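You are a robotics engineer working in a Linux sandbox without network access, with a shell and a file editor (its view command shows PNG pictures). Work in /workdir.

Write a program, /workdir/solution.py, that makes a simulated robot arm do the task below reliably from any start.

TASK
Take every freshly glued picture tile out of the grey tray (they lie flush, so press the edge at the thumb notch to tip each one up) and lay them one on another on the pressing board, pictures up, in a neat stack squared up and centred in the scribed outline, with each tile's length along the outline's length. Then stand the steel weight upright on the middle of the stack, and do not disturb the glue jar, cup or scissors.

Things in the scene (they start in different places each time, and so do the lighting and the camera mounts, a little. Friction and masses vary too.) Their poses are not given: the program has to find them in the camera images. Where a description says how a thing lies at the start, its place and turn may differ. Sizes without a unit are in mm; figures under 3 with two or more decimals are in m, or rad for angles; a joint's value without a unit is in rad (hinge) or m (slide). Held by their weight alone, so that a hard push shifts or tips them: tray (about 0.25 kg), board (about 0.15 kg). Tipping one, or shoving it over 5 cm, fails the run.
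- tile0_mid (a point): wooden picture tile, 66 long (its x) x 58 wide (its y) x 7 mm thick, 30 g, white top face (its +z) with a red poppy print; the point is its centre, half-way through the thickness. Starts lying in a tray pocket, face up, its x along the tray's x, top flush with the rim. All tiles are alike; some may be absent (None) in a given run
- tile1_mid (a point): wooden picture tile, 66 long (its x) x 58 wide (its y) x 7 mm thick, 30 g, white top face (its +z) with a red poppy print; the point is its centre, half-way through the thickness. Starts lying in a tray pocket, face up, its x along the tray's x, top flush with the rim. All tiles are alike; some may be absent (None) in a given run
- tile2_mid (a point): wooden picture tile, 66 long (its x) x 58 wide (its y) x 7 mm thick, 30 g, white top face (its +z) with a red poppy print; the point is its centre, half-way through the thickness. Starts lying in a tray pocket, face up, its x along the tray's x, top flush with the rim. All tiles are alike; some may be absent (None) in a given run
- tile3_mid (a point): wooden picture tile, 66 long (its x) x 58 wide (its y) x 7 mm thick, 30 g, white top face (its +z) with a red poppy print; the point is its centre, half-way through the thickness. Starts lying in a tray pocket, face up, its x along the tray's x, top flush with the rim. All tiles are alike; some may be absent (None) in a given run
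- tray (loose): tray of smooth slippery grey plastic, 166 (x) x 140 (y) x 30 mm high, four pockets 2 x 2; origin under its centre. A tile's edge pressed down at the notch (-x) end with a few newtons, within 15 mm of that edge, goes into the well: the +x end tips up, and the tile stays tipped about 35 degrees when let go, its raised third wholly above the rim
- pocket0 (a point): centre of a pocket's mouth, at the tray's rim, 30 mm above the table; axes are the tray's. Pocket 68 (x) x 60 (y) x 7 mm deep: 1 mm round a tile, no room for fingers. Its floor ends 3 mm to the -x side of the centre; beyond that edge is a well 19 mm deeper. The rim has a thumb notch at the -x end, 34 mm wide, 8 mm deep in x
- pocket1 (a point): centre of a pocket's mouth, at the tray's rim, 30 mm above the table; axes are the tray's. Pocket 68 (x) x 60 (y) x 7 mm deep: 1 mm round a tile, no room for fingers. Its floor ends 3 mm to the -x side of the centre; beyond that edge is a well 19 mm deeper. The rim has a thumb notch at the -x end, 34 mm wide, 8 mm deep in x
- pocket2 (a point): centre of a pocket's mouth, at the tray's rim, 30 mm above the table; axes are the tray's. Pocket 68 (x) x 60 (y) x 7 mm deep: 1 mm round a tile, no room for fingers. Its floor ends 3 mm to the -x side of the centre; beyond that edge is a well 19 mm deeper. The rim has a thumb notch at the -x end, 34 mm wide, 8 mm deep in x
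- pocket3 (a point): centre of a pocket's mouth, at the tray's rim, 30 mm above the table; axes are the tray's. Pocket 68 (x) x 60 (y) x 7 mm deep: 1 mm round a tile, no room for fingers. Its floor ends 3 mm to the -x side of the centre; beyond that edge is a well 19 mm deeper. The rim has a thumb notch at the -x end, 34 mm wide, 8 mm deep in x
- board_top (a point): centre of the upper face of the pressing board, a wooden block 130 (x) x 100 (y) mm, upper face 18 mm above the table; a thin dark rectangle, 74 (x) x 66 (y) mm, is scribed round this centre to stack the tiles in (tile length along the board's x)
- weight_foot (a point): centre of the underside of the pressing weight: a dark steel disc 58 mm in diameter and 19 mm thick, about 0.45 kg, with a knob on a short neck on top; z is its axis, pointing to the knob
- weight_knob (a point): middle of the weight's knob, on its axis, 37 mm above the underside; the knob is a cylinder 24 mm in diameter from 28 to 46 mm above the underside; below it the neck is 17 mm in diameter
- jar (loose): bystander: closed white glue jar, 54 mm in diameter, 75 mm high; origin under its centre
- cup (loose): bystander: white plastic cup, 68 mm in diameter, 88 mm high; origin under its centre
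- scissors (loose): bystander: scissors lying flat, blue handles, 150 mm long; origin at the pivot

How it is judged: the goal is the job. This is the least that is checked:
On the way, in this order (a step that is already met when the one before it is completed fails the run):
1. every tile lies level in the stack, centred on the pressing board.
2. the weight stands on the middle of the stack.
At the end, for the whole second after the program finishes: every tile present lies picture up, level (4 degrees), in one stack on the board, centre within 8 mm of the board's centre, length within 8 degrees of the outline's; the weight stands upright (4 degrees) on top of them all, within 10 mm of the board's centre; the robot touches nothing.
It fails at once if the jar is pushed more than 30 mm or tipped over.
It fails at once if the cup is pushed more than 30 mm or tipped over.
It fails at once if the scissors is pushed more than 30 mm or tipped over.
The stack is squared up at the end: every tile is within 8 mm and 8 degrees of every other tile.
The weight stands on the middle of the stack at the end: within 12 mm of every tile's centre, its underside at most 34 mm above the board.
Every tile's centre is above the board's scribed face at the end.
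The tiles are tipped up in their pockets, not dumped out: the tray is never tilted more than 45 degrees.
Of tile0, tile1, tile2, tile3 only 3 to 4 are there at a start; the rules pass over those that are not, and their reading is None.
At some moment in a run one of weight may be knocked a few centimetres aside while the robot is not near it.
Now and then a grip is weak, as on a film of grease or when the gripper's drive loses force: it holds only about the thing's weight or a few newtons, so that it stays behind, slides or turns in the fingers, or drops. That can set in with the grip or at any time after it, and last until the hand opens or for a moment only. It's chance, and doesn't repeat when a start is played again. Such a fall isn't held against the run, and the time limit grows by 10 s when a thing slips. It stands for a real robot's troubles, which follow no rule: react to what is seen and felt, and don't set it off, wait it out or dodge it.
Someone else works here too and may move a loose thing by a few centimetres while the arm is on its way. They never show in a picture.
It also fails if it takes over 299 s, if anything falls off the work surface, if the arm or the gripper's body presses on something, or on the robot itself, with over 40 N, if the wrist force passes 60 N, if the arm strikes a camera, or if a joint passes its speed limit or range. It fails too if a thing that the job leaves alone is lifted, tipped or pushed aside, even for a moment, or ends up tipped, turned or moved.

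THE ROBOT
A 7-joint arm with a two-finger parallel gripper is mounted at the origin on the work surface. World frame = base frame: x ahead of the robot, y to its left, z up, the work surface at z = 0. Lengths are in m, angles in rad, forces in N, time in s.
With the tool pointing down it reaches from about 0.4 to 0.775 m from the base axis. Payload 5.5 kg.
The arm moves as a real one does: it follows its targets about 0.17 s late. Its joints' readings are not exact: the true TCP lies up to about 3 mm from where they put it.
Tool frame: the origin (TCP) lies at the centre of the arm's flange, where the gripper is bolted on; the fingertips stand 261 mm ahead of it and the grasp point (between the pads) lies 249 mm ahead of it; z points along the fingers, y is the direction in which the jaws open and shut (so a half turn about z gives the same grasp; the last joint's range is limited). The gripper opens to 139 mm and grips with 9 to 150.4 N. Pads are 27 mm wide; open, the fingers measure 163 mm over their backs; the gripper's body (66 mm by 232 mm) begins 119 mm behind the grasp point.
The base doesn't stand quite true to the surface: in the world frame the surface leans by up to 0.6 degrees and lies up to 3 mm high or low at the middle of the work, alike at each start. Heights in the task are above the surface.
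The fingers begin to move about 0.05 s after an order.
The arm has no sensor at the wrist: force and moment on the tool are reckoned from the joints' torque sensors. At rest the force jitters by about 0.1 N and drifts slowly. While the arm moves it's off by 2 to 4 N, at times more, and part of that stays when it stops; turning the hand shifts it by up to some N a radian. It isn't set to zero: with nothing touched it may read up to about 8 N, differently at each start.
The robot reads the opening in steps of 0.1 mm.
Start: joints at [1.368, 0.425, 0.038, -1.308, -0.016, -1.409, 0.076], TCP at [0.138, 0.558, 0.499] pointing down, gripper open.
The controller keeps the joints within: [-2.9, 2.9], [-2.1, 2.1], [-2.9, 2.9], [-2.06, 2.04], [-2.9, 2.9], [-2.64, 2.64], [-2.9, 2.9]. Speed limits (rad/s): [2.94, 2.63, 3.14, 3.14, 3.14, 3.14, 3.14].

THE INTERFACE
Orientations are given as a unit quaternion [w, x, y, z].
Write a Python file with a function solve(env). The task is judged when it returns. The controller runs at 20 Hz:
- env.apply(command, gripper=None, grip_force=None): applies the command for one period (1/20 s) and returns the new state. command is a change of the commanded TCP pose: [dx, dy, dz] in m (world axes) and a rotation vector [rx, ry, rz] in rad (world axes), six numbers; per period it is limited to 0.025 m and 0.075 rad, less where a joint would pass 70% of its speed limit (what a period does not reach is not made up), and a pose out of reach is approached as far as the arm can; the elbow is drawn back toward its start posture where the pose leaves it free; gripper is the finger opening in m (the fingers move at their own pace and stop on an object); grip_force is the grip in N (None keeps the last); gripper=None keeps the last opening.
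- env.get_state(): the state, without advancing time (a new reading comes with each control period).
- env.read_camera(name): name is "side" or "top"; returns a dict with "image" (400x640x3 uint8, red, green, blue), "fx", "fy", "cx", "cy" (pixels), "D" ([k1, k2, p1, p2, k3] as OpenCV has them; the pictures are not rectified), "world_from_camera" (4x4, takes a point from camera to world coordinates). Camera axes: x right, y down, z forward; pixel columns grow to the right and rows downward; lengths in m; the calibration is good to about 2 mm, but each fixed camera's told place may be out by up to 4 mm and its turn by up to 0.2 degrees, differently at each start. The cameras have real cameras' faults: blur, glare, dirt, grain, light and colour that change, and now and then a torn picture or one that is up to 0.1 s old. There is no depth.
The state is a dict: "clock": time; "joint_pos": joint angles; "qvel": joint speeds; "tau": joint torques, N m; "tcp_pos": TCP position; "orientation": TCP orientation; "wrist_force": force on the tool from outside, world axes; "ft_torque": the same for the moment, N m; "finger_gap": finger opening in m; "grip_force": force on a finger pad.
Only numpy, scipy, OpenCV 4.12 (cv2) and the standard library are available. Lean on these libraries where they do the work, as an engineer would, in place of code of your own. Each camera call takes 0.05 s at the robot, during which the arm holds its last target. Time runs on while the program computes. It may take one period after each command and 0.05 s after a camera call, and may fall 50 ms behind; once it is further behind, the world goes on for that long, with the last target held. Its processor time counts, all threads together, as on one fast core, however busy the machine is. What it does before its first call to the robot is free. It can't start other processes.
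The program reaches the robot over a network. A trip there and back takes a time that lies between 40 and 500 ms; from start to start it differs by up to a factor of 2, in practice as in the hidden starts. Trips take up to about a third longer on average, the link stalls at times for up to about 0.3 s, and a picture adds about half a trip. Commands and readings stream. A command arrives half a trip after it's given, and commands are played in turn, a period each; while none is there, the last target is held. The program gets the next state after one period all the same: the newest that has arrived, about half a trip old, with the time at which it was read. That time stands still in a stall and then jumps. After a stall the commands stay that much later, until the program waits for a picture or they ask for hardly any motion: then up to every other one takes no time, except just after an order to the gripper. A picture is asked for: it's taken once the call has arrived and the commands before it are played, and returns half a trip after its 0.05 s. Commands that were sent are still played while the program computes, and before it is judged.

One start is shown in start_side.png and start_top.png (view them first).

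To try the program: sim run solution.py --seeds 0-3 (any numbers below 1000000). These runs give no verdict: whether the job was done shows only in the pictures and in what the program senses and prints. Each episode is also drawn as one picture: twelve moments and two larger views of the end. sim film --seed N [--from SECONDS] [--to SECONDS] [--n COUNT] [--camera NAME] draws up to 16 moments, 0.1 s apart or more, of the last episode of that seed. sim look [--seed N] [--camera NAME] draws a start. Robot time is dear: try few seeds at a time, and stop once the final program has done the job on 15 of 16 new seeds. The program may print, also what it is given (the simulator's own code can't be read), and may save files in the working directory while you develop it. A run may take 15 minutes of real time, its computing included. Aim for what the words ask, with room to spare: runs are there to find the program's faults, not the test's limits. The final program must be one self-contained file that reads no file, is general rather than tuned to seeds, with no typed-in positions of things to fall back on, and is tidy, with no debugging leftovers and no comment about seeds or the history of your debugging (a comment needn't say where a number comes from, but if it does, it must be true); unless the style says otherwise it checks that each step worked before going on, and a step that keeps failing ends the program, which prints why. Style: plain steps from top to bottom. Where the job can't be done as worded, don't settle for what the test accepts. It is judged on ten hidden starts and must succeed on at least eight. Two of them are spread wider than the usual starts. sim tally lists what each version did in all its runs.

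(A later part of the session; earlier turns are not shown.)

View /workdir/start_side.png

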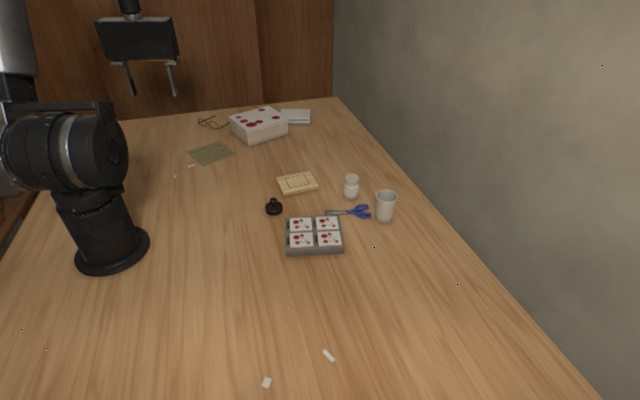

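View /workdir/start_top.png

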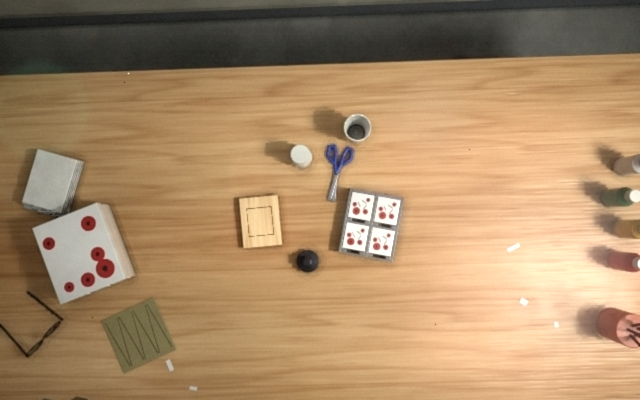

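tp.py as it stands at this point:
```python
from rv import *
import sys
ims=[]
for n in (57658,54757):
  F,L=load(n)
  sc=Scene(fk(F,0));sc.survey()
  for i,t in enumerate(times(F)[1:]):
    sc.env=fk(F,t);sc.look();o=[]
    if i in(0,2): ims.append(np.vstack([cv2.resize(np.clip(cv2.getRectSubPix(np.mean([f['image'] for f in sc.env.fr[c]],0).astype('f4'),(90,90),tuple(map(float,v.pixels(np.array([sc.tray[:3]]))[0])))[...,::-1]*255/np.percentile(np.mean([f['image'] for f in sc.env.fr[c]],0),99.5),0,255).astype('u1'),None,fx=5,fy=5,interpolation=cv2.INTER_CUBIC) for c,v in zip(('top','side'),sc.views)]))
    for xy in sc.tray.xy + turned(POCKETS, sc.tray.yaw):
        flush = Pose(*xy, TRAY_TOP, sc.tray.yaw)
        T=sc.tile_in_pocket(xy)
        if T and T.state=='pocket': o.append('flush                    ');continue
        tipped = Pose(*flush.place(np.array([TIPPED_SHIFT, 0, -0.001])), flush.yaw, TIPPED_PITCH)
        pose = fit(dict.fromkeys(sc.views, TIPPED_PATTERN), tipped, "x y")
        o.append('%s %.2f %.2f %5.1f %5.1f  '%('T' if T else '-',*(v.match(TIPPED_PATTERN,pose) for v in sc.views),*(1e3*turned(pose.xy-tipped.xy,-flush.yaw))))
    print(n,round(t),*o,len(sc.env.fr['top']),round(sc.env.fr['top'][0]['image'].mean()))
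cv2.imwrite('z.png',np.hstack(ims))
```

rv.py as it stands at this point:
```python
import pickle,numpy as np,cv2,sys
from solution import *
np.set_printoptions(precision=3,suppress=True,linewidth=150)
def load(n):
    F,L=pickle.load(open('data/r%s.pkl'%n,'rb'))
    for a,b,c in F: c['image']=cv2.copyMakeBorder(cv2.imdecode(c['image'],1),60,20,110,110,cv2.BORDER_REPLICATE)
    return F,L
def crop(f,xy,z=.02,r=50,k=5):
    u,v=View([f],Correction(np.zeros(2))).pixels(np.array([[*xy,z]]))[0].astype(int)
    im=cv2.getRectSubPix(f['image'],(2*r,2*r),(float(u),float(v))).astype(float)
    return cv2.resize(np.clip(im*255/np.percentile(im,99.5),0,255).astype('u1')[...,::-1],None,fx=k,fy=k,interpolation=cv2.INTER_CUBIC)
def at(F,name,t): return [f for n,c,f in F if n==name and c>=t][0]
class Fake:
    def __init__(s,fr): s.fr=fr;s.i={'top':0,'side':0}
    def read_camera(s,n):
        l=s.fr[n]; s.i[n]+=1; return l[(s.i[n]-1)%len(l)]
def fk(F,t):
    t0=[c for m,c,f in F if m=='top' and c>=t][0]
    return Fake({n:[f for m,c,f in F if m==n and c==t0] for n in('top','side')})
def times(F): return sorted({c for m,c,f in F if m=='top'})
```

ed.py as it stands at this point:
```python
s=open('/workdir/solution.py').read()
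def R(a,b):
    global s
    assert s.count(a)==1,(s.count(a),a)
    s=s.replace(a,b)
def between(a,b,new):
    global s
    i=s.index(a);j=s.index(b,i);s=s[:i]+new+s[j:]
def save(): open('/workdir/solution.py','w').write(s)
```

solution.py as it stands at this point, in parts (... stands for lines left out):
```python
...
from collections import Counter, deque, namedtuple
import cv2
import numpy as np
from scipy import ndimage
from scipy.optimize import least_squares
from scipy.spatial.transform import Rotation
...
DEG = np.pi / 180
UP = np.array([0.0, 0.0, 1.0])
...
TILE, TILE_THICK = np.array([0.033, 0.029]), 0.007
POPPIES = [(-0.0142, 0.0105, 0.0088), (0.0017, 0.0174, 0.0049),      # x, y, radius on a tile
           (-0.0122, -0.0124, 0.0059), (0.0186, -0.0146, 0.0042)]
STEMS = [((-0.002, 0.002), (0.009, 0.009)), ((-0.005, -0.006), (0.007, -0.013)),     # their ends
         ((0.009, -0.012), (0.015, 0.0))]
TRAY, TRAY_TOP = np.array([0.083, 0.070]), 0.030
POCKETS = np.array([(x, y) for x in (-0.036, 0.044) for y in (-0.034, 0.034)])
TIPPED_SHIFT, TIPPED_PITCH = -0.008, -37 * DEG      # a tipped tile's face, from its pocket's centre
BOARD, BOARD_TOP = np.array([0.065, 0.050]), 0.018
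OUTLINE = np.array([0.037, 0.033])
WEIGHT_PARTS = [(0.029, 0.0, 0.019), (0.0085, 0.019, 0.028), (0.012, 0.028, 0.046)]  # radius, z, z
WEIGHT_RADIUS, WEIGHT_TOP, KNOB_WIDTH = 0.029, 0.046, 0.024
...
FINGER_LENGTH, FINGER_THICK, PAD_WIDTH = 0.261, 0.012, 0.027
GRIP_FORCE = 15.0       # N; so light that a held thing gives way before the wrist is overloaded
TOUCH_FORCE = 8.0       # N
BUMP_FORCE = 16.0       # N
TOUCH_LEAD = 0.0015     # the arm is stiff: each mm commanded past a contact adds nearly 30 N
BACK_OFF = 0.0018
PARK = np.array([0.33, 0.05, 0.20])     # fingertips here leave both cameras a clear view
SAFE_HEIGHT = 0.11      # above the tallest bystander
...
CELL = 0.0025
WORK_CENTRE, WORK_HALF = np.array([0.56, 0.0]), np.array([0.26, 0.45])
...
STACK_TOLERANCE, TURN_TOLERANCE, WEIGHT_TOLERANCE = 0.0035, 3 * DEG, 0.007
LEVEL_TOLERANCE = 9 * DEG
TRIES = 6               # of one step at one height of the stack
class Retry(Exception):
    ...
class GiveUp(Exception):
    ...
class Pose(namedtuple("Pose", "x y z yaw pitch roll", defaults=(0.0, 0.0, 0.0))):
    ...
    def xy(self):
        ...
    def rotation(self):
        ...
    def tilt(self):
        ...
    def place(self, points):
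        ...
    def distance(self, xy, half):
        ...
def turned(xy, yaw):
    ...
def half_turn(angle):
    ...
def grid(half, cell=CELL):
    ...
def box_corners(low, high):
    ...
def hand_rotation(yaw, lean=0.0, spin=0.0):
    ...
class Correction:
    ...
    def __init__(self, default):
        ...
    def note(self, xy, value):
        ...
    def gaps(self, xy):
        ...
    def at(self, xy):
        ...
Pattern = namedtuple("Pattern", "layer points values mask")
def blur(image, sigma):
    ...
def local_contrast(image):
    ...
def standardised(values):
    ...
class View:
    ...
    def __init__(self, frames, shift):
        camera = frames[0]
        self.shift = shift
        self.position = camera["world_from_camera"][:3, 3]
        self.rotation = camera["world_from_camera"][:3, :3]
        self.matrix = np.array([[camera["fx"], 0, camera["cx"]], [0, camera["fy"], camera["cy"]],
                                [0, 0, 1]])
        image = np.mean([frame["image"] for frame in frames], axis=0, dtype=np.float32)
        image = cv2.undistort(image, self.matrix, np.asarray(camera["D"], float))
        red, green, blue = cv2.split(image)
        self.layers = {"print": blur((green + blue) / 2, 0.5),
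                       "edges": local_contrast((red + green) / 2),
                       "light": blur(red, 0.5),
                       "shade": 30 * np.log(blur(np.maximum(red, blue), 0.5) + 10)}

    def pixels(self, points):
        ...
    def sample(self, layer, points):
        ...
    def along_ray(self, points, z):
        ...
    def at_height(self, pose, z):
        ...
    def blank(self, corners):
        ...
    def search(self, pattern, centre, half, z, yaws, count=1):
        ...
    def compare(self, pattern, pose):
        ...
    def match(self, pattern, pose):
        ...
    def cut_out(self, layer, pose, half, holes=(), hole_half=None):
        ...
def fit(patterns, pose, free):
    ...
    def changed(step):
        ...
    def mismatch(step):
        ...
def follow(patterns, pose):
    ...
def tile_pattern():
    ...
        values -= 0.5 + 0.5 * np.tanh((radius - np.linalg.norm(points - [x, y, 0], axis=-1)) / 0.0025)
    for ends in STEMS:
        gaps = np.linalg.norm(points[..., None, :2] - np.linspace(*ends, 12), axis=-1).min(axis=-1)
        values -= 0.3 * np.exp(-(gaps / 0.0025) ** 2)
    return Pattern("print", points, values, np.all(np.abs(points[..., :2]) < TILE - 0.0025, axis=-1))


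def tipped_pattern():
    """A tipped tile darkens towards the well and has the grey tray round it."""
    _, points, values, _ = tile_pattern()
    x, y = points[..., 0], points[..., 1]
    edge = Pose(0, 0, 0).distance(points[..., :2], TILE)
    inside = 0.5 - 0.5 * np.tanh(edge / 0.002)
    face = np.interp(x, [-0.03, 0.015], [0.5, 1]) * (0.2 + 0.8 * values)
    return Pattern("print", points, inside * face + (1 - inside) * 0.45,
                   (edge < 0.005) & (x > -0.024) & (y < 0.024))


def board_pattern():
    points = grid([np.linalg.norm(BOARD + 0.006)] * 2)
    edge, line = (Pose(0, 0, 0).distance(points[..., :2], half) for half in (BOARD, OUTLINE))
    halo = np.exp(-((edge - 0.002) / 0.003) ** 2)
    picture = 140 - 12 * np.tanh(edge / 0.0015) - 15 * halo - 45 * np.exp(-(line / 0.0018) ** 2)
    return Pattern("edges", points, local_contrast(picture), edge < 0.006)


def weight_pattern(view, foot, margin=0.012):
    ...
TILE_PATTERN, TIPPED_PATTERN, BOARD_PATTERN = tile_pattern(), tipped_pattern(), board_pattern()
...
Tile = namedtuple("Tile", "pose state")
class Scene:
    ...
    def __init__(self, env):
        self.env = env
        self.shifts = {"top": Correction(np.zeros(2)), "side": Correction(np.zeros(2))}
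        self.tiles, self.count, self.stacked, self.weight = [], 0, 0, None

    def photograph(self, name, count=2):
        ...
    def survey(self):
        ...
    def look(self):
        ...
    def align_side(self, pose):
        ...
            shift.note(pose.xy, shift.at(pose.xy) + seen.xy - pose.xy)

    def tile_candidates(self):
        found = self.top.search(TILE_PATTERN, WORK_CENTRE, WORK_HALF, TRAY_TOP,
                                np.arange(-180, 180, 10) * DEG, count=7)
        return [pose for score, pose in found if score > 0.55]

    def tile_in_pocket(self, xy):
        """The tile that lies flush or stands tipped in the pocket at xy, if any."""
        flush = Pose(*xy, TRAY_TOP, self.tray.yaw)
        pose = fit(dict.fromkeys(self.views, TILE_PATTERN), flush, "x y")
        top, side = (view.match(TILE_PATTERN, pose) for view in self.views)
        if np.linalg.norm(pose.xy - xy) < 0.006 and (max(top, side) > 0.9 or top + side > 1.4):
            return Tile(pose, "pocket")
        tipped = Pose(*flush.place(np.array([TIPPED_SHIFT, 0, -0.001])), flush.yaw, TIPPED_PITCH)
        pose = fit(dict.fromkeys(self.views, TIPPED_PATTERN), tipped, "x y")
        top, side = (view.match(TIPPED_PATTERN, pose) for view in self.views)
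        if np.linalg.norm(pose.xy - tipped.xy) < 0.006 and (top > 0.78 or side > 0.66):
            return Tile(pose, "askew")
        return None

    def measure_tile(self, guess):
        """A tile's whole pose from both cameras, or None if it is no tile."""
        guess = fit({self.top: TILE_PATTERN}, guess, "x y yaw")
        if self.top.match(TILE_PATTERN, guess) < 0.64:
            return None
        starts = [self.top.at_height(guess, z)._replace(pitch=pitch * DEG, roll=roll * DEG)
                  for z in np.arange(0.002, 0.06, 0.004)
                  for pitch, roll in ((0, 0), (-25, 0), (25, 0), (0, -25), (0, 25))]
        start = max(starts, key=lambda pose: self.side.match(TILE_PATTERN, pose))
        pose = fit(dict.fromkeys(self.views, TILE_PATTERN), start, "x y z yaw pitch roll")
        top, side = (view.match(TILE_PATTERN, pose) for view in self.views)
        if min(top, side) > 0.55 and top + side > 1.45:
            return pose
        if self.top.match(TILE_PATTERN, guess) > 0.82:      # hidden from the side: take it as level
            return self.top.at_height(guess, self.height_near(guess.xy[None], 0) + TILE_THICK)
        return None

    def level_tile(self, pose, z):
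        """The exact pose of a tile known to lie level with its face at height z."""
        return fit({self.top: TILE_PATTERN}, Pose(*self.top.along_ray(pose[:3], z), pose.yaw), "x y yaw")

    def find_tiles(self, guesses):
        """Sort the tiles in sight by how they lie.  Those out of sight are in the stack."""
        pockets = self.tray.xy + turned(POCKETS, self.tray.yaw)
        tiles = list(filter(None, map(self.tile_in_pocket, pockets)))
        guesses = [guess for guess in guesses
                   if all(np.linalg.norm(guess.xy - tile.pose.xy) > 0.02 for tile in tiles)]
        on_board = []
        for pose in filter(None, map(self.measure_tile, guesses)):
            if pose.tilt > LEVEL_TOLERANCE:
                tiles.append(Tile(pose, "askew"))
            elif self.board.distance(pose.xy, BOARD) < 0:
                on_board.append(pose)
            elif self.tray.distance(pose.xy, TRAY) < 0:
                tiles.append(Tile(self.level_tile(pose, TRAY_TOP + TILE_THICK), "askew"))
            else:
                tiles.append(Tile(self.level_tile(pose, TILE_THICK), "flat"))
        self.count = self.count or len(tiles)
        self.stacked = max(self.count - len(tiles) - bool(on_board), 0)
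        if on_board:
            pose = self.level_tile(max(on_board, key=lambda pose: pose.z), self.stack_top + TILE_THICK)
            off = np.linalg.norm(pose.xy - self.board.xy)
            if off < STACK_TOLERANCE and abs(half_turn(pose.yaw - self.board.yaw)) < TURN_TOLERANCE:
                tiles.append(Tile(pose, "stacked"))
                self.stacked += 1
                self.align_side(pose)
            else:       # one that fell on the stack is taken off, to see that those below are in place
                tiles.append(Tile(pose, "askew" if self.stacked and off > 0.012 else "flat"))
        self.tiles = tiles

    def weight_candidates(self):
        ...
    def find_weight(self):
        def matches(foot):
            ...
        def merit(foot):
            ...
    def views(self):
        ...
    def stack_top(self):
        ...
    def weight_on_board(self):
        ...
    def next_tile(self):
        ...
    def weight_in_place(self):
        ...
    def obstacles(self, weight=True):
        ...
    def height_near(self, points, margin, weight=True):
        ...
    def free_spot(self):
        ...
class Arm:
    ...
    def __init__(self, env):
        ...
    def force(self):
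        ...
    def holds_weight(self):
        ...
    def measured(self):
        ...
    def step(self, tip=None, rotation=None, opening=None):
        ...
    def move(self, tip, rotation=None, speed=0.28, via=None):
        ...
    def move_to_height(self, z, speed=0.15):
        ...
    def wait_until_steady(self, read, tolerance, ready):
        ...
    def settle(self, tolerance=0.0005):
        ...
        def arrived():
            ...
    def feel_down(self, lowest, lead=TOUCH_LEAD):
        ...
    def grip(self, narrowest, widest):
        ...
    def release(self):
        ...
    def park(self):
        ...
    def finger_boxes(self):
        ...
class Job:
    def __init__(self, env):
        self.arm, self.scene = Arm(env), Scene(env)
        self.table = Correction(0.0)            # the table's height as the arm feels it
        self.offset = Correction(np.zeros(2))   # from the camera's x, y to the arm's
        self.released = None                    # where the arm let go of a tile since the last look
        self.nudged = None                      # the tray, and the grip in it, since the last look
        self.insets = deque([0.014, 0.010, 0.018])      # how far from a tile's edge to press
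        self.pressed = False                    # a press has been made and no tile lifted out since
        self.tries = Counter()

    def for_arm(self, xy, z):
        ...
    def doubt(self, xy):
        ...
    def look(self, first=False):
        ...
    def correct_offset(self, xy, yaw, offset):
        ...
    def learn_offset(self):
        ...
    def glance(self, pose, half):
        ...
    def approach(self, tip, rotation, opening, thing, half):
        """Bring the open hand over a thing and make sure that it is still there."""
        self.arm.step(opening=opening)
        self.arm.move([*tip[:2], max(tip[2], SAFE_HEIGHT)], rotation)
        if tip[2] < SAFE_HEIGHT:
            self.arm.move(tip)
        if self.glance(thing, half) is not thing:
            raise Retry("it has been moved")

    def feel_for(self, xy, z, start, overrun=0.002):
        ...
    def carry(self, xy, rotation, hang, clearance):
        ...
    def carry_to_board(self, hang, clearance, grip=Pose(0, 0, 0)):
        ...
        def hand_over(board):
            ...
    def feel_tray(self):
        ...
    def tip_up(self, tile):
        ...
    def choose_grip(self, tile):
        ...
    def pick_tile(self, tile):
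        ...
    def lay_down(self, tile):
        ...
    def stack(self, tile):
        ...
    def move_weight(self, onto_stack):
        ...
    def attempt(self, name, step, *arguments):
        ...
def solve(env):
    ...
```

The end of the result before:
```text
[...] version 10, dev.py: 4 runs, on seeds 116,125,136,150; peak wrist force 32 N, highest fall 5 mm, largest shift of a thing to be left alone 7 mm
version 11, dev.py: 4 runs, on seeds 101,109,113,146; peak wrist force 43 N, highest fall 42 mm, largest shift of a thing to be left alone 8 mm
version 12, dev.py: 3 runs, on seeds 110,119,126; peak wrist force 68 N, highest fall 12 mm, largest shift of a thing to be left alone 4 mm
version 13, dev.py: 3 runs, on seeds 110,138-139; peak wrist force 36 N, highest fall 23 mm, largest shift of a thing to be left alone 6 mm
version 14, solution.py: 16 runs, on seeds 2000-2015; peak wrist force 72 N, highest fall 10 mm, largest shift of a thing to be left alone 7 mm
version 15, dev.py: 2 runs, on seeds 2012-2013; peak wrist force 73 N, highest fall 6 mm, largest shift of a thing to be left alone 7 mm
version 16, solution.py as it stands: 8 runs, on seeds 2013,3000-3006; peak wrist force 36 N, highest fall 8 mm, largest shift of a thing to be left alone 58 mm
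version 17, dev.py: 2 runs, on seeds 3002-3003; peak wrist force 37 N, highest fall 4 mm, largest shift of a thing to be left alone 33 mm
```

```bash
cd /workdir && cp solution.py v16.py && python tp.py
```

View /workdir/z.png

```text
57658 25 - 0.72 0.62   5.1   1.1   flush                     flush                     flush                     2 149
57658 37 - 0.72 0.66   5.1   0.7   - 0.74 0.64   5.3   0.4   flush                     flush                     2 148
57658 49 T 0.73 0.66   4.9   0.9   - 0.75 0.65   5.3   0.5   T 0.76 0.67   3.3  -0.4   flush                     2 197
57658 55 T 0.72 0.66   5.0   0.9   - 0.73 0.65   5.4   0.6   T 0.76 0.66   3.4  -0.3   flush                     2 148
57658 61 T 0.72 0.66   5.0   0.7   - 0.73 0.66   5.3   0.4   T 0.76 0.66   3.4  -0.4   flush                     2 145
57658 67 - 0.72 0.66   5.0   0.7   - 0.73 0.65   5.3   0.4   T 0.76 0.66   3.4  -0.4   flush                     2 183
57658 73 T 0.72 0.67   5.0   1.3   - 0.73 0.66   5.4   0.9   T 0.76 0.66   3.4  -0.1   flush                     2 148
57658 79 T 0.72 0.66   5.0   0.8   - 0.73 0.65   5.4   0.5   T 0.76 0.66   3.5  -0.4   flush                     2 148
57658 85 T 0.73 0.67   4.9   1.2   - 0.73 0.66   5.5   0.7   T 0.77 0.67   3.3  -0.3   flush                     2 108
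57658 92 T 0.72 0.67   5.0   1.2   - 0.73 0.66   5.5   0.9   T 0.76 0.67   3.4  -0.1   flush                     2 132
54757 25 flush                     - 0.45 0.60   4.9  -0.0   - -0.07 0.42   1.6   1.3   flush                     6 4
54757 39 T 0.32 0.78   3.4   0.3   T 0.34 0.73   4.2   0.8   - 0.00 0.47   4.3   7.4   flush                     6 5
54757 47 flush                     - 0.34 0.64   4.2   1.1   - 0.00 0.52   5.7   7.5   flush                     6 5
54757 60 T 0.34 0.79   3.0   0.2   T 0.33 0.73   3.5   1.1   - 0.00 0.51   5.7   7.9   flush                     6 0
54757 68 flush                     - 0.42 0.61   5.0   0.1   - 0.00 0.54   6.7   5.5   flush                     6 6
54757 80 T 0.59 0.78   3.2  -1.7   - 0.49 0.65   4.6   0.2   - -0.11 0.48   3.5   0.2   flush                     6 4
54757 88 T 0.36 0.67   3.8  -1.0   flush                     - 0.00 0.52   6.9   6.6   flush                     6 6
54757 102 - 0.00 0.51   7.6   5.8   flush                     - 0.00 0.52   6.4   6.7   flush                     6 5
54757 122 - 0.44 0.45   5.4   0.3   flush                     - 0.47 0.48   4.3   0.5   flush                     6 5
54757 135 - 0.00 0.48   2.1  -4.8   T 0.34 0.75   4.2   0.4   - 0.00 0.50   5.8   7.1   flush                     6 4
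54757 149 - 0.00 0.54   2.9   2.7   - 0.00 0.48   4.4  -0.5   - 0.00 0.50   4.4   6.6   flush                     6 5
54757 168 - -0.08 0.55   2.3   0.7   - 0.00 0.48   5.4   0.7   - 0.15 0.46   1.9   2.1   flush                     6 5
54757 180 - 0.56 0.56   3.7   0.1   - 0.48 0.49   5.0   0.4   - 0.56 0.42   3.0   0.0   T 0.76 0.76   4.2  -1.9   6 22
54757 196 - 0.17 0.53   1.6   0.3   - 0.00 0.48   5.8   0.5   - 0.26 0.50   1.1   0.2   - 0.30 0.45   0.6  -3.0   6 10
54757 214 - 0.00 0.53   3.2   1.6   - 0.00 0.47   5.6  -0.3   - -0.07 0.51   1.3  -0.4   - 0.00 0.50   3.0  -2.3   6 5
54757 229 - -0.07 0.52   2.4   0.1   - 0.00 0.53   6.0   0.5   - -0.08 0.49   2.7   0.8   - 0.00 0.48   4.5   1.7   6 11
```

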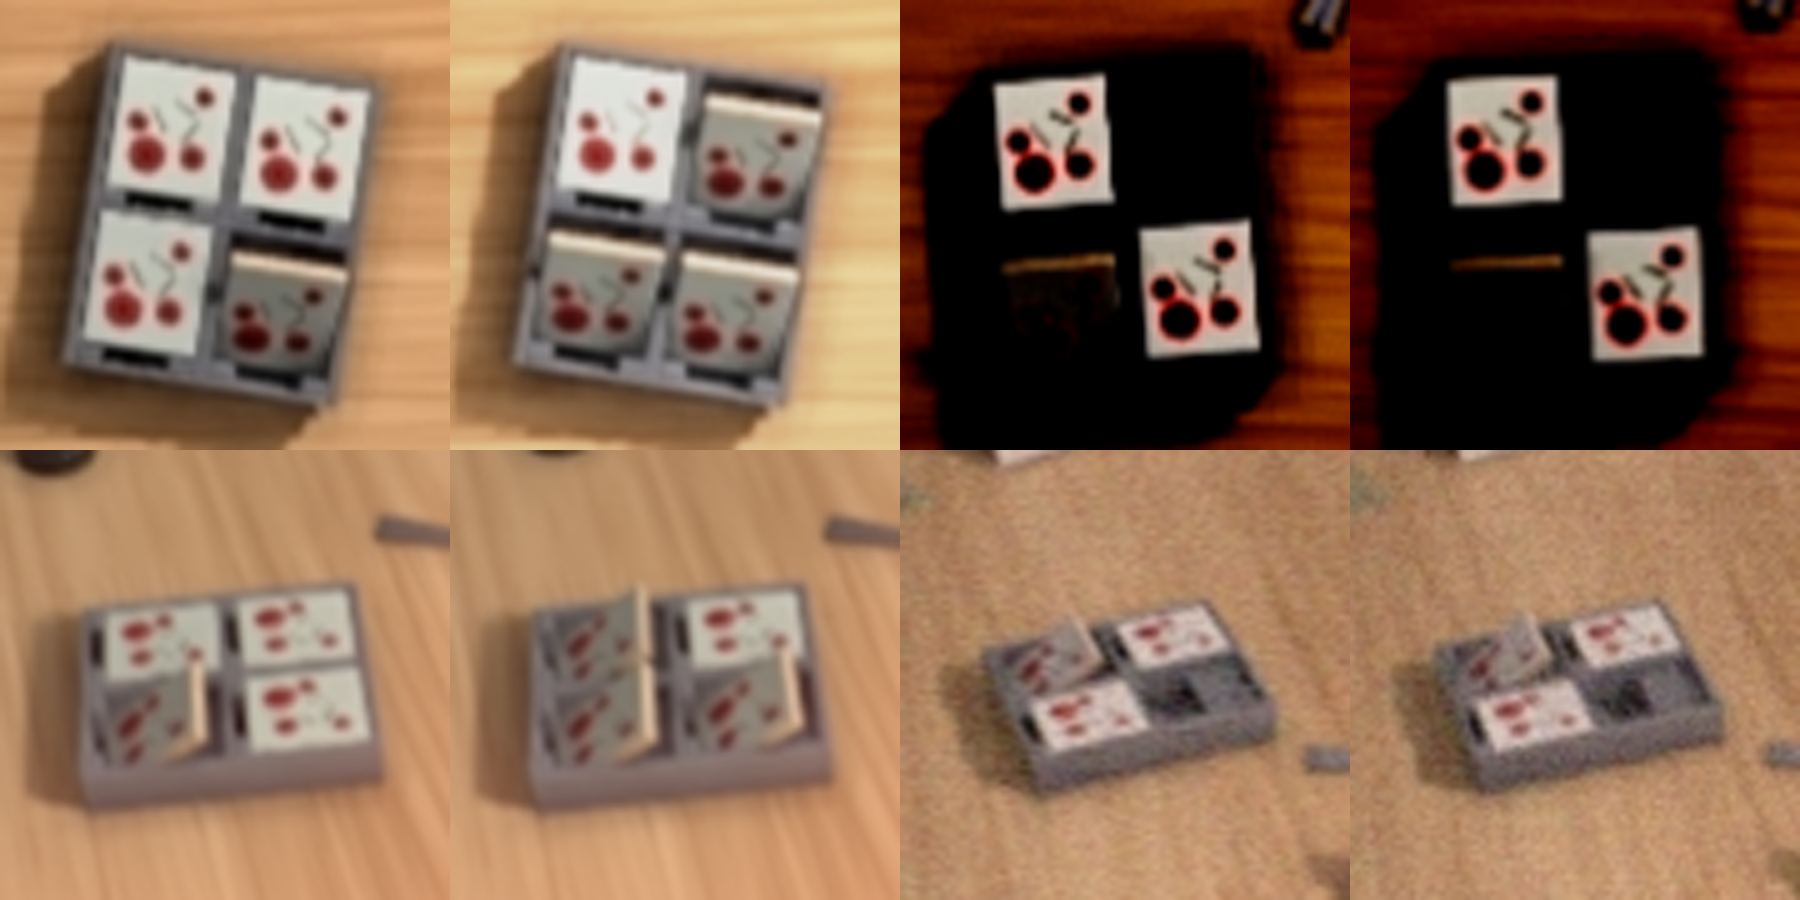

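```bash
cd /workdir && cat > tq.py <<'E'
from rv import *
import solution as S, sys
_i=View.__init__
MODE=sys.argv[1]
def init(self,frames,shift):
    _i(self,frames,shift)
    im=np.mean([f['image'] for f in frames],0,dtype='f4');im=cv2.undistort(im,self.matrix,np.asarray(frames[0]['D'],float))
    r,g,b=cv2.split(im)
    self.layers['colour']={'a':blur(r-b,.7),'b':blur(r-b,.7)/(blur(r+b,.7)+20),'c':blur(r-(g+b)/2,.7)/(blur(r,.7)+20),'d':blur(r-(g+b)/2,.7)}[MODE]
View.__init__=init
def tipped_pattern(view,pose,m=0.003,w=float(sys.argv[2])):
    _,points,values,_=TILE_PATTERN
    points=grid([.055]*2)
    poppies=sum(0.5+0.5*np.tanh((r-np.linalg.norm(points-[x,y,0],axis=-1))/0.0025) for x,y,r in POPPIES)
    c=box_corners([*-TILE,-TILE_THICK],[*TILE,0])
    eye=pose.rotation.inv().apply(view.position-pose[:3])
    cast=eye+(c-eye)*eye[2]/(eye[2]-c[:,2:])
    def fill(p):
        s=np.zeros(points.shape[:2],np.uint8)
        cv2.fillConvexPoly(s,cv2.convexHull(np.int32((p[:,:2]-points[0,0,:2])/CELL*16)),255,shift=4);return s
    body=fill(cast);face=fill(c)
    above=points[...,0]>0.0
    wood=blur((body>face)*above,.8)
    mask=(ndimage.distance_transform_edt(body==0)*CELL<m)&(points[...,0]>-.026)&(points[...,1]<.026)
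    return Pattern('colour',points,poppies+w*wood,mask)
def row(sc):
    o=[]
    for xy in sc.tray.xy + turned(POCKETS, sc.tray.yaw):
        flush = Pose(*xy, TRAY_TOP, sc.tray.yaw)
        T=sc.tile_in_pocket(xy)
        if T and T.state=='pocket': o.append('flush                    ');continue
        tipped = Pose(*flush.place(np.array([TIPPED_SHIFT, 0, -0.001])), flush.yaw, TIPPED_PITCH)
        P={v:tipped_pattern(v,tipped) for v in sc.views}
        pose = fit(P, tipped, "x y")
        o.append('%s %5.2f %5.2f %5.1f %5.1f'%('T' if T else '-',*(v.match(P[v],pose) for v in sc.views),*(1e3*turned(pose.xy-tipped.xy,-flush.yaw))))
    return o
for n in sys.argv[3:] or (57658,54757):
  F,L=load(n)
  sc=Scene(fk(F,0));sc.survey()
  for i,t in enumerate(times(F)[1:(4 if n==57658 else 99)]):
    sc.env=fk(F,t);sc.look();print(n,'%3d'%t,*row(sc),sep=' | ')
E
for m in "a 1" "b 0.6" "c 0.4" "d 0.6"; do echo $m; python tq.py $m; done
```

```text
a 1
57658 |  24 | -  0.74  0.72  -0.4   1.4 | flush                     | flush                     | flush                    
57658 |  36 | -  0.75  0.70  -0.4   0.7 | -  0.79  0.56  -0.1  -1.1 | flush                     | flush                    
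57658 |  48 | T  0.64  0.70  -0.3   1.1 | -  0.73  0.56   0.4  -0.9 | T  0.68  0.69   0.4   0.4 | flush                    
54757 |  25 | flush                     | -  0.31  0.29  -1.4  -4.3 | -  0.03  0.06  12.0   1.4 | flush                    
54757 |  38 | T  0.40  0.55  -1.3   0.7 | T  0.40  0.27  -0.8  -2.8 | - -0.11 -0.09   4.7  -1.1 | flush                    
54757 |  46 | flush                     | -  0.56  0.16  -1.9  -0.5 | - -0.07  0.01   6.6   0.2 | flush                    
54757 |  59 | T  0.56  0.54  -2.0  -0.0 | T  0.56  0.26  -2.1  -2.2 | - -0.07 -0.02   5.9  -2.1 | flush                    
54757 |  67 | flush                     | -  0.51  0.14  -1.6  -1.7 | -  0.15  0.09  14.2  -0.3 | flush                    
54757 |  80 | T  0.48  0.39  -2.4  -0.4 | -  0.51  0.24  -1.5  -7.6 | -  0.31  0.03  18.2   2.6 | flush                    
54757 |  88 | T  0.56  0.50  -1.8   0.9 | flush                     | - -0.10 -0.00   8.4  -0.3 | flush                    
54757 | 102 | - -0.09 -0.09   0.3   0.0 | flush                     | - -0.08 -0.22  -4.8   0.8 | flush                    
54757 | 121 | -  0.25 -0.23   9.3   2.5 | flush                     | -  0.25  0.03  11.5   4.7 | flush                    
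54757 | 134 | - -0.09 -0.15   4.4   0.1 | T  0.57  0.26  -1.5  -0.3 | - -0.07 -0.07  -9.2   1.4 | flush                    
54757 | 149 | - -0.10 -0.06   7.4  -1.2 | -  0.00  0.09   5.9 -20.5 | - -0.05  0.02  10.8  -0.0 | flush                    
54757 | 167 | - -0.12 -0.25  -0.2  -0.1 | -  0.00 -0.03 -12.2 -11.9 | -  0.27  0.07  18.0   2.0 | flush                    
54757 | 180 | -  0.37 -0.15   5.9   8.8 | -  0.42 -0.06   7.8  -9.1 | -  0.34  0.05  10.8   6.8 | T  0.41  0.31  -0.7  -9.3
54757 | 195 | -  0.09 -0.11   1.1   2.5 | -  0.00 -0.03  -7.8 -13.5 | -  0.23  0.05   9.2   4.7 | -  0.24 -0.06   0.1  -7.5
54757 | 213 | - -0.08 -0.14  -6.9   0.6 | -  0.00  0.25  -1.3 -33.7 | - -0.08 -0.04  -3.6   1.1 | -  0.00  0.25 -27.2 -32.4
54757 | 228 | - -0.09  0.01  -7.7   0.6 | -  0.00 -0.03  -8.9 -12.8 | -  0.03  0.09  10.7   0.8 | -  0.00  0.05 -19.7 -20.1
b 0.6
57658 |  24 | -  0.83  0.77   0.2   0.9 | flush                     | flush                     | flush                    
57658 |  36 | -  0.83  0.76   0.3   0.3 | -  0.86  0.68   0.6  -0.5 | flush                     | flush                    
57658 |  48 | T  0.80  0.76   0.2   0.5 | -  0.84  0.68   0.9  -0.4 | T  0.85  0.81  -0.1  -0.2 | flush                    
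54757 |  25 | flush                     | -  0.06  0.59  -1.0  -4.5 | - -0.09  0.08   4.5   1.6 | flush                    
54757 |  38 | T  0.16  0.71  -0.9  -0.4 | T  0.16  0.56  -0.5  -1.8 | - -0.11 -0.04  -2.0  -0.7 | flush                    
54757 |  46 | flush                     | -  0.30  0.53  -1.4  -1.1 | - -0.07  0.07   6.4   0.3 | flush                    
54757 |  59 | T  0.30  0.71  -1.8  -0.9 | T  0.30  0.57  -1.7  -1.6 | - -0.07  0.11   5.0  -0.9 | flush                    
54757 |  67 | flush                     | -  0.22  0.54  -1.4  -3.6 | - -0.08 -0.01   9.4  -0.0 | flush                    
54757 |  80 | T  0.13  0.57  -1.1  -1.9 | -  0.23  0.45  -1.4  -5.8 | - -0.13 -0.01   6.9  -0.8 | flush                    
54757 |  88 | T  0.30  0.65  -1.4  -0.7 | flush                     | - -0.09  0.15   5.2  -0.3 | flush                    
54757 | 102 | - -0.09  0.02   3.2   0.3 | flush                     | - -0.08  0.03   3.3   0.1 | flush                    
54757 | 121 | -  0.20  0.18  11.2   2.6 | flush                     | -  0.24  0.03   9.1   4.3 | flush                    
54757 | 134 | - -0.09  0.03   8.2  -0.2 | T  0.30  0.47  -1.0  -1.6 | - -0.07 -0.07  -6.2   1.4 | flush                    
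54757 | 149 | - -0.09  0.25   8.3  -1.0 | -  0.00  0.18   6.7 -14.5 | - -0.11 -0.10   8.6  -0.3 | flush                    
54757 | 167 | - -0.14  0.03  13.8  -0.1 | -  0.00 -0.16  -9.0  -3.3 | -  0.04  0.15   7.0   2.5 | flush                    
54757 | 180 | -  0.34  0.04   4.8   8.1 | -  0.40  0.04   7.3 -11.8 | -  0.31 -0.06   8.6   5.9 | T  0.25  0.51  -0.5  -9.1
54757 | 195 | -  0.08  0.04   2.9   2.3 | -  0.00  0.22   2.3 -21.6 | -  0.21  0.08   7.5   2.8 | -  0.24 -0.03  -0.6  -8.4
54757 | 213 | - -0.09 -0.16  -7.0   0.8 | -  0.00  0.28  -2.0 -36.2 | - -0.08  0.03  -2.9   0.8 | -  0.00 -0.02 -14.8 -22.5
54757 | 228 | - -0.10  0.10  -8.6   0.7 | -  0.00 -0.08  -6.8 -13.0 | - -0.08 -0.03   5.9   1.0 | -  0.00  0.23  -5.4 -30.9
c 0.4
57658 |  24 | -  0.88  0.77   0.2   0.7 | flush                     | flush                     | flush                    
57658 |  36 | -  0.87  0.78   0.2   0.1 | -  0.89  0.73   0.5  -0.5 | flush                     | flush                    
57658 |  48 | T  0.85  0.77   0.1   0.4 | -  0.88  0.73   0.7  -0.4 | T  0.88  0.81  -0.2  -0.4 | flush                    
54757 |  25 | flush                     | - -0.06  0.60  -0.6  -4.5 | - -0.09  0.09   2.7   1.6 | flush                    
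54757 |  38 | T  0.02  0.76  -0.6  -0.3 | T  0.02  0.65  -0.4  -1.2 | - -0.10 -0.15  -0.1  -0.9 | flush                    
54757 |  46 | flush                     | -  0.12  0.60  -1.1  -0.4 | - -0.07  0.04   6.7   0.4 | flush                    
54757 |  59 | T  0.13  0.74  -1.6  -0.9 | T  0.13  0.65  -1.4  -1.2 | - -0.07  0.02   0.7  -0.0 | flush                    
54757 |  67 | flush                     | -  0.05  0.60  -1.5  -2.8 | - -0.10 -0.02   6.7  -0.1 | flush                    
54757 |  80 | T -0.04  0.65  -0.6  -1.8 | -  0.07  0.53  -1.3  -5.4 | - -0.13  0.17   5.0  -1.6 | flush                    
54757 |  88 | T  0.13  0.70  -1.2  -1.1 | flush                     | - -0.09  0.13   3.4  -0.5 | flush                    
54757 | 102 | - -0.08  0.19   2.1   0.5 | flush                     | - -0.08  0.19   3.0   0.4 | flush                    
54757 | 121 | -  0.17  0.32  11.0   2.4 | flush                     | -  0.23 -0.03   7.5   3.7 | flush                    
54757 | 134 | - -0.08  0.16   5.5   0.1 | T  0.12  0.54  -0.6  -1.3 | - -0.06 -0.09  -7.7   1.6 | flush                    
54757 | 149 | - -0.09  0.22   8.8  -1.2 | -  0.00  0.19   7.0 -12.9 | - -0.10 -0.05   1.0  -0.1 | flush                    
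54757 | 167 | - -0.14  0.12  12.7  -1.2 | -  0.00 -0.17 -17.5   3.7 | - -0.09  0.10   6.7   1.2 | flush                    
54757 | 180 | -  0.31  0.11   4.1   7.4 | -  0.40 -0.12   5.0 -10.6 | -  0.26 -0.12   8.0   6.4 | T  0.21  0.55  -0.2  -9.7
54757 | 195 | - -0.09  0.26   4.0   0.8 | -  0.00  0.22   2.0 -18.9 | -  0.19  0.03   6.3   3.4 | -  0.23 -0.06  -1.0  -9.1
54757 | 213 | - -0.07 -0.15  -4.5   0.7 | -  0.00 -0.12 -13.3  -9.9 | - -0.08  0.13  -2.0   0.7 | -  0.00  0.04 -10.3 -23.5
54757 | 228 | - -0.09  0.06 -10.4   0.8 | -  0.00 -0.14  -9.5 -15.1 | - -0.07 -0.08   6.4   0.9 | -  0.00  0.13  -6.4 -28.4
d 0.6
57658 |  24 | -  0.76  0.69   0.1   1.0 | flush                     | flush                     | flush                    
57658 |  36 | -  0.77  0.69   0.1   0.3 | -  0.80  0.57   0.4  -1.1 | flush                     | flush                    
57658 |  48 | T  0.74  0.68   0.2   0.7 | -  0.80  0.56   0.8  -0.8 | T  0.77  0.70   0.6  -0.1 | flush                    
54757 |  25 | flush                     | -  0.11  0.30  -1.1  -5.1 | - -0.09 -0.12   4.1   1.3 | flush                    
54757 |  38 | T  0.16  0.61  -0.8   0.0 | T  0.17  0.39  -0.7  -3.3 | - -0.11 -0.25  -0.3  -0.6 | flush                    
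54757 |  46 | flush                     | -  0.31  0.21  -1.6  -0.3 | - -0.07 -0.12   6.4   0.2 | flush                    
54757 |  59 | T  0.30  0.60  -1.7  -0.6 | T  0.30  0.35  -1.8  -2.9 | - -0.08 -0.27  -0.1  -0.0 | flush                    
54757 |  67 | flush                     | -  0.25  0.19  -1.7  -1.9 | - -0.07 -0.10   9.9  -0.1 | flush                    
54757 |  80 | T  0.19  0.42  -1.5  -1.3 | -  0.29  0.29  -1.5  -7.5 | - -0.07 -0.07  11.2  -1.0 | flush                    
54757 |  88 | T  0.31  0.52  -1.5  -0.1 | flush                     | - -0.10 -0.20  -0.4   0.1 | flush                    
54757 | 102 | - -0.09 -0.06   0.1   0.0 | flush                     | - -0.07 -0.20  -4.7   0.8 | flush                    
54757 | 121 | -  0.18 -0.11  11.2   2.5 | flush                     | -  0.23 -0.17   9.4   3.9 | flush                    
54757 | 134 | - -0.09 -0.09   4.8   0.1 | T  0.31  0.30  -1.2  -1.5 | - -0.07 -0.14  -9.4   1.3 | flush                    
54757 | 149 | - -0.09 -0.14   8.8  -1.2 | -  0.00  0.04   6.7 -18.0 | - -0.11 -0.28   0.0  -0.0 | flush                    
54757 | 167 | - -0.13 -0.32   0.0  -0.0 | - -0.00  0.20 -36.3 -19.4 | -  0.03 -0.29  -4.4   3.0 | flush                    
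54757 | 180 | -  0.33 -0.13   4.5   8.2 | -  0.41 -0.15   5.8  -9.2 | -  0.29 -0.13   8.7   7.2 | T  0.30  0.38  -0.3 -10.4
54757 | 195 | - -0.01 -0.13   1.5   1.8 | -  0.00  0.11   2.8 -21.1 | -  0.22 -0.07   8.1   5.0 | -  0.23 -0.14  -0.8  -7.8
54757 | 213 | - -0.08 -0.20  -6.4   0.6 | -  0.00 -0.04 -10.3 -23.5 | - -0.08 -0.06  -3.5   1.1 | -  0.00 -0.01 -14.4 -21.5
54757 | 228 | - -0.10 -0.05  -9.8   0.8 | -  0.00 -0.04 -15.9 -17.9 | - -0.08 -0.08   7.9   0.6 | -  0.00  0.04 -17.8 -21.6
```

```bash
cd /workdir && cat > e.py <<'E'
from ed import *
R('''                       "edges": local_contrast''','''                       "colour": blur((green + blue) / 2 + 20, 0.7) / blur(red + 20, 0.7),
                       "edges": local_contrast''')
between('def tipped_pattern():','def board_pattern','''def tipped_pattern():
    """A tipped tile's face can be as dim as the tray, so its print is told by colour."""
    _, points, values, mask = tile_pattern()
    return Pattern("colour", points, values, mask & (points[..., 0] > -0.024) & (points[..., 1] < 0.022))


''')
R('''        self.tiles, self.count, self.stacked, self.weight = [], 0, 0, None
''','''        self.tiles, self.count, self.stacked, self.weight = [], 0, 0, None
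        self.filled = []        # the pockets that held a tile at the last look
''')
between('    def tile_in_pocket','    def measure_tile','''    def tipped_pose(self, pocket):
        return Pose(*self.tray.place(np.append(POCKETS[pocket], 0) + [TIPPED_SHIFT, 0, -0.001]),
                    self.tray.yaw, TIPPED_PITCH)

    def tile_in_pocket(self, pocket):
        """The tile that is seen lying flush or standing tipped in a pocket, if any."""
        flush = Pose(*self.tray.place(np.append(POCKETS[pocket], 0)), self.tray.yaw)
        pose = fit(dict.fromkeys(self.views, TILE_PATTERN), flush, "x y")
        top, side = (view.match(TILE_PATTERN, pose) for view in self.views)
        if np.linalg.norm(pose.xy - flush.xy) < 0.006 and (max(top, side) > 0.9 or top + side > 1.4):
            return Tile(pose, "pocket")
        pose = self.tipped_pose(pocket)
        if pocket in self.filled and max(view.match(TIPPED_PATTERN, pose) for view in self.views) > 0.55:
            return Tile(pose, "askew")
        return None

''')
between('        pockets = self.tray.xy + turned(POCKETS','        guesses = [guess for guess in guesses\n','''        in_pockets = {pocket: tile for pocket in range(len(POCKETS)) if (tile := self.tile_in_pocket(pocket))}
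        tiles = list(in_pockets.values())
''')
R('''        self.count = self.count or len(tiles)
''','''        if len(tiles) == len(in_pockets) and all(map(self.is_centred, on_board)):
            for pocket in set(self.filled) - set(in_pockets):       # nothing came out, so it is still there
                in_pockets[pocket] = Tile(self.tipped_pose(pocket), "askew")
            tiles = list(in_pockets.values())
        self.filled = list(in_pockets)
        self.count = self.count or len(tiles)
''')
R('''    def find_tiles(self, guesses):''','''    def is_centred(self, pose):
        return np.linalg.norm(pose.xy - self.board.xy) < 0.008

    def find_tiles(self, guesses):''')
R('''        if self.glance(thing, half) is not thing:
            raise Retry("it has been moved")
''','''        false_alarm = self.alarm and np.linalg.norm(self.alarm.xy - thing.xy) < 0.003
        self.alarm = None
        if not false_alarm and self.glance(thing, half) is not thing:
            self.alarm = thing
            raise Retry("it has been moved")
''')
R('''        self.insets = deque''','''        self.alarm = None                       # the thing that seemed moved at the last approach
        self.insets = deque''')
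save()
E
python e.py && cat > tq.py <<'E'
from rv import *
import sys
for n in sys.argv[1:] or (57658,54757):
  F,L=load(n)
  sc=Scene(fk(F,0));sc.survey()
  for i,t in enumerate(times(F)[1:(4 if n==57658 else 99)]):
    sc.env=fk(F,t);sc.look();o=[]
    for k in range(4):
        T=sc.tile_in_pocket(k);p=sc.tipped_pose(k)
        q=fit(dict.fromkeys(sc.views,TIPPED_PATTERN),p,'x y')
        o.append(('F' if T and T.state=='pocket' else 'T' if T else 'm' if k in sc.filled else '-')+' %5.2f %5.2f'%tuple(v.match(TIPPED_PATTERN,p) for v in sc.views)+' %5.1f %5.1f'%tuple(1e3*turned(q.xy-p.xy,-p.yaw)))
    print(n,'%3d'%t,*o,[s[0] for _,s in sc.tiles],sc.stacked,sep=' | ')
E
python tq.py
```

```text
57658 |  24 | T  0.89  0.81   0.1   0.3 | F  0.54  0.26   6.9  -0.5 | F  0.58  0.35   6.1  -0.5 | F  0.58  0.31   6.2  -1.2 | ['a', 'p', 'p', 'p'] | 0
57658 |  36 | T  0.89  0.81   0.1  -0.3 | T  0.88  0.78   0.5  -0.6 | F  0.57  0.35   6.1  -0.7 | F  0.59  0.33   5.9  -1.4 | ['a', 'a', 'p', 'p'] | 0
57658 |  48 | T  0.90  0.81  -0.1  -0.1 | T  0.89  0.77   0.6  -0.5 | T  0.90  0.84  -0.1  -0.7 | F  0.58  0.32   5.9  -1.4 | ['a', 'a', 'a', 'p'] | 0
54757 |  25 | F  0.12  0.18  10.4  -9.2 | T -0.56  0.71  -1.0  -9.3 | - -0.02  0.22   3.8   0.7 | F  0.18  0.09   9.2  -9.2 | ['p', 'a', 'p'] | 0
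54757 |  38 | T -0.24  0.79   0.1   0.1 | T -0.25  0.75   0.9  -0.2 | - -0.00 -0.10  -1.3  -0.6 | F  0.12  0.11   9.2  -8.9 | ['a', 'a', 'p'] | 0
54757 |  46 | F -0.02  0.26   8.2  -8.8 | T -0.22  0.74   0.2  -0.4 | -  0.00 -0.16   7.8  -0.1 | F  0.06  0.18   9.2  -8.8 | ['p', 'a', 'p'] | 0
54757 |  59 | T -0.21  0.78  -0.5  -0.3 | T -0.22  0.75  -0.2  -0.4 | -  0.00  0.16   1.0  -2.0 | F  0.04  0.14   8.5  -8.6 | ['a', 'a', 'p'] | 0
54757 |  67 | F -0.02  0.30   8.4  -9.5 | T -0.45  0.74  -2.0 -10.0 | -  0.00 -0.18   6.7  -1.0 | F  0.11  0.12   9.5  -9.9 | ['p', 'a', 'p'] | 0
54757 |  80 | T -0.44  0.72   2.6   2.3 | T -0.49  0.66   2.5   1.4 | - -0.04  0.08   6.1   0.7 | F  0.18  0.13   9.6  -9.4 | ['a', 'a', 'p'] | 0
54757 |  88 | T -0.22  0.75  -0.1  -0.7 | F -0.10  0.14   9.9  -8.1 | - -0.00  0.27   3.7  -2.5 | F  0.02  0.16   9.8  -9.9 | ['a', 'p', 'p'] | 0
54757 | 102 | -  0.00  0.32   1.3  -2.7 | F -0.09  0.10   9.6  -9.3 | - -0.00  0.28   3.8  -2.7 | F -0.01  0.13   9.1  -9.8 | ['p', 'p', 'f'] | 0
54757 | 121 | -  0.28 -0.22   9.5  -4.3 | F  0.19  0.06  10.6  -8.4 | -  0.30 -0.19   8.5  -5.7 | F  0.27  0.09  10.1  -8.6 | ['p', 'p', 's'] | 1
54757 | 134 | - -0.00  0.15   5.0  -1.9 | T -0.21  0.65   1.5   1.0 | - -0.00 -0.03 -12.1  -3.6 | F  0.02  0.18   8.8  -9.4 | ['a', 'p', 's'] | 1
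54757 | 149 | - -0.00 -0.02   8.2  -3.3 | - -0.00 -0.29   6.6 -15.2 | - -0.00  0.15   1.2  -2.2 | F  0.01  0.11   9.2  -9.6 | ['p', 'f', 's'] | 1
54757 | 167 | - -0.02 -0.23  13.9   0.5 | - -0.00 -0.43 -35.1 -20.7 | -  0.15  0.02   4.3  -1.7 | F  0.15  0.12   9.3  -9.6 | ['p', 's'] | 2
54757 | 180 | -  0.34  0.24   2.6   4.4 | -  0.28 -0.21   1.4  -0.5 | -  0.35 -0.21   0.7  -1.8 | T -0.44  0.68   4.1   3.7 | ['a', 's'] | 2
54757 | 195 | -  0.16  0.33   3.3  -2.1 | - -0.00 -0.14   4.5 -18.7 | -  0.17  0.11   2.6  -4.2 | -  0.12 -0.19  -3.3 -16.4 | ['f', 's'] | 2
54757 | 213 | -  0.00 -0.15  -2.3   4.6 | -  0.00 -0.36 -36.2 -13.8 | - -0.00  0.32  -1.5  -0.3 | - -0.00 -0.21  -9.3 -24.6 | ['s'] | 3
54757 | 228 | - -0.00 -0.11  -6.4  13.9 | -  0.00 -0.35 -12.7 -17.4 | - -0.00 -0.03   4.2   6.4 | - -0.00 -0.42  -6.1 -24.5 | [] | 3
```

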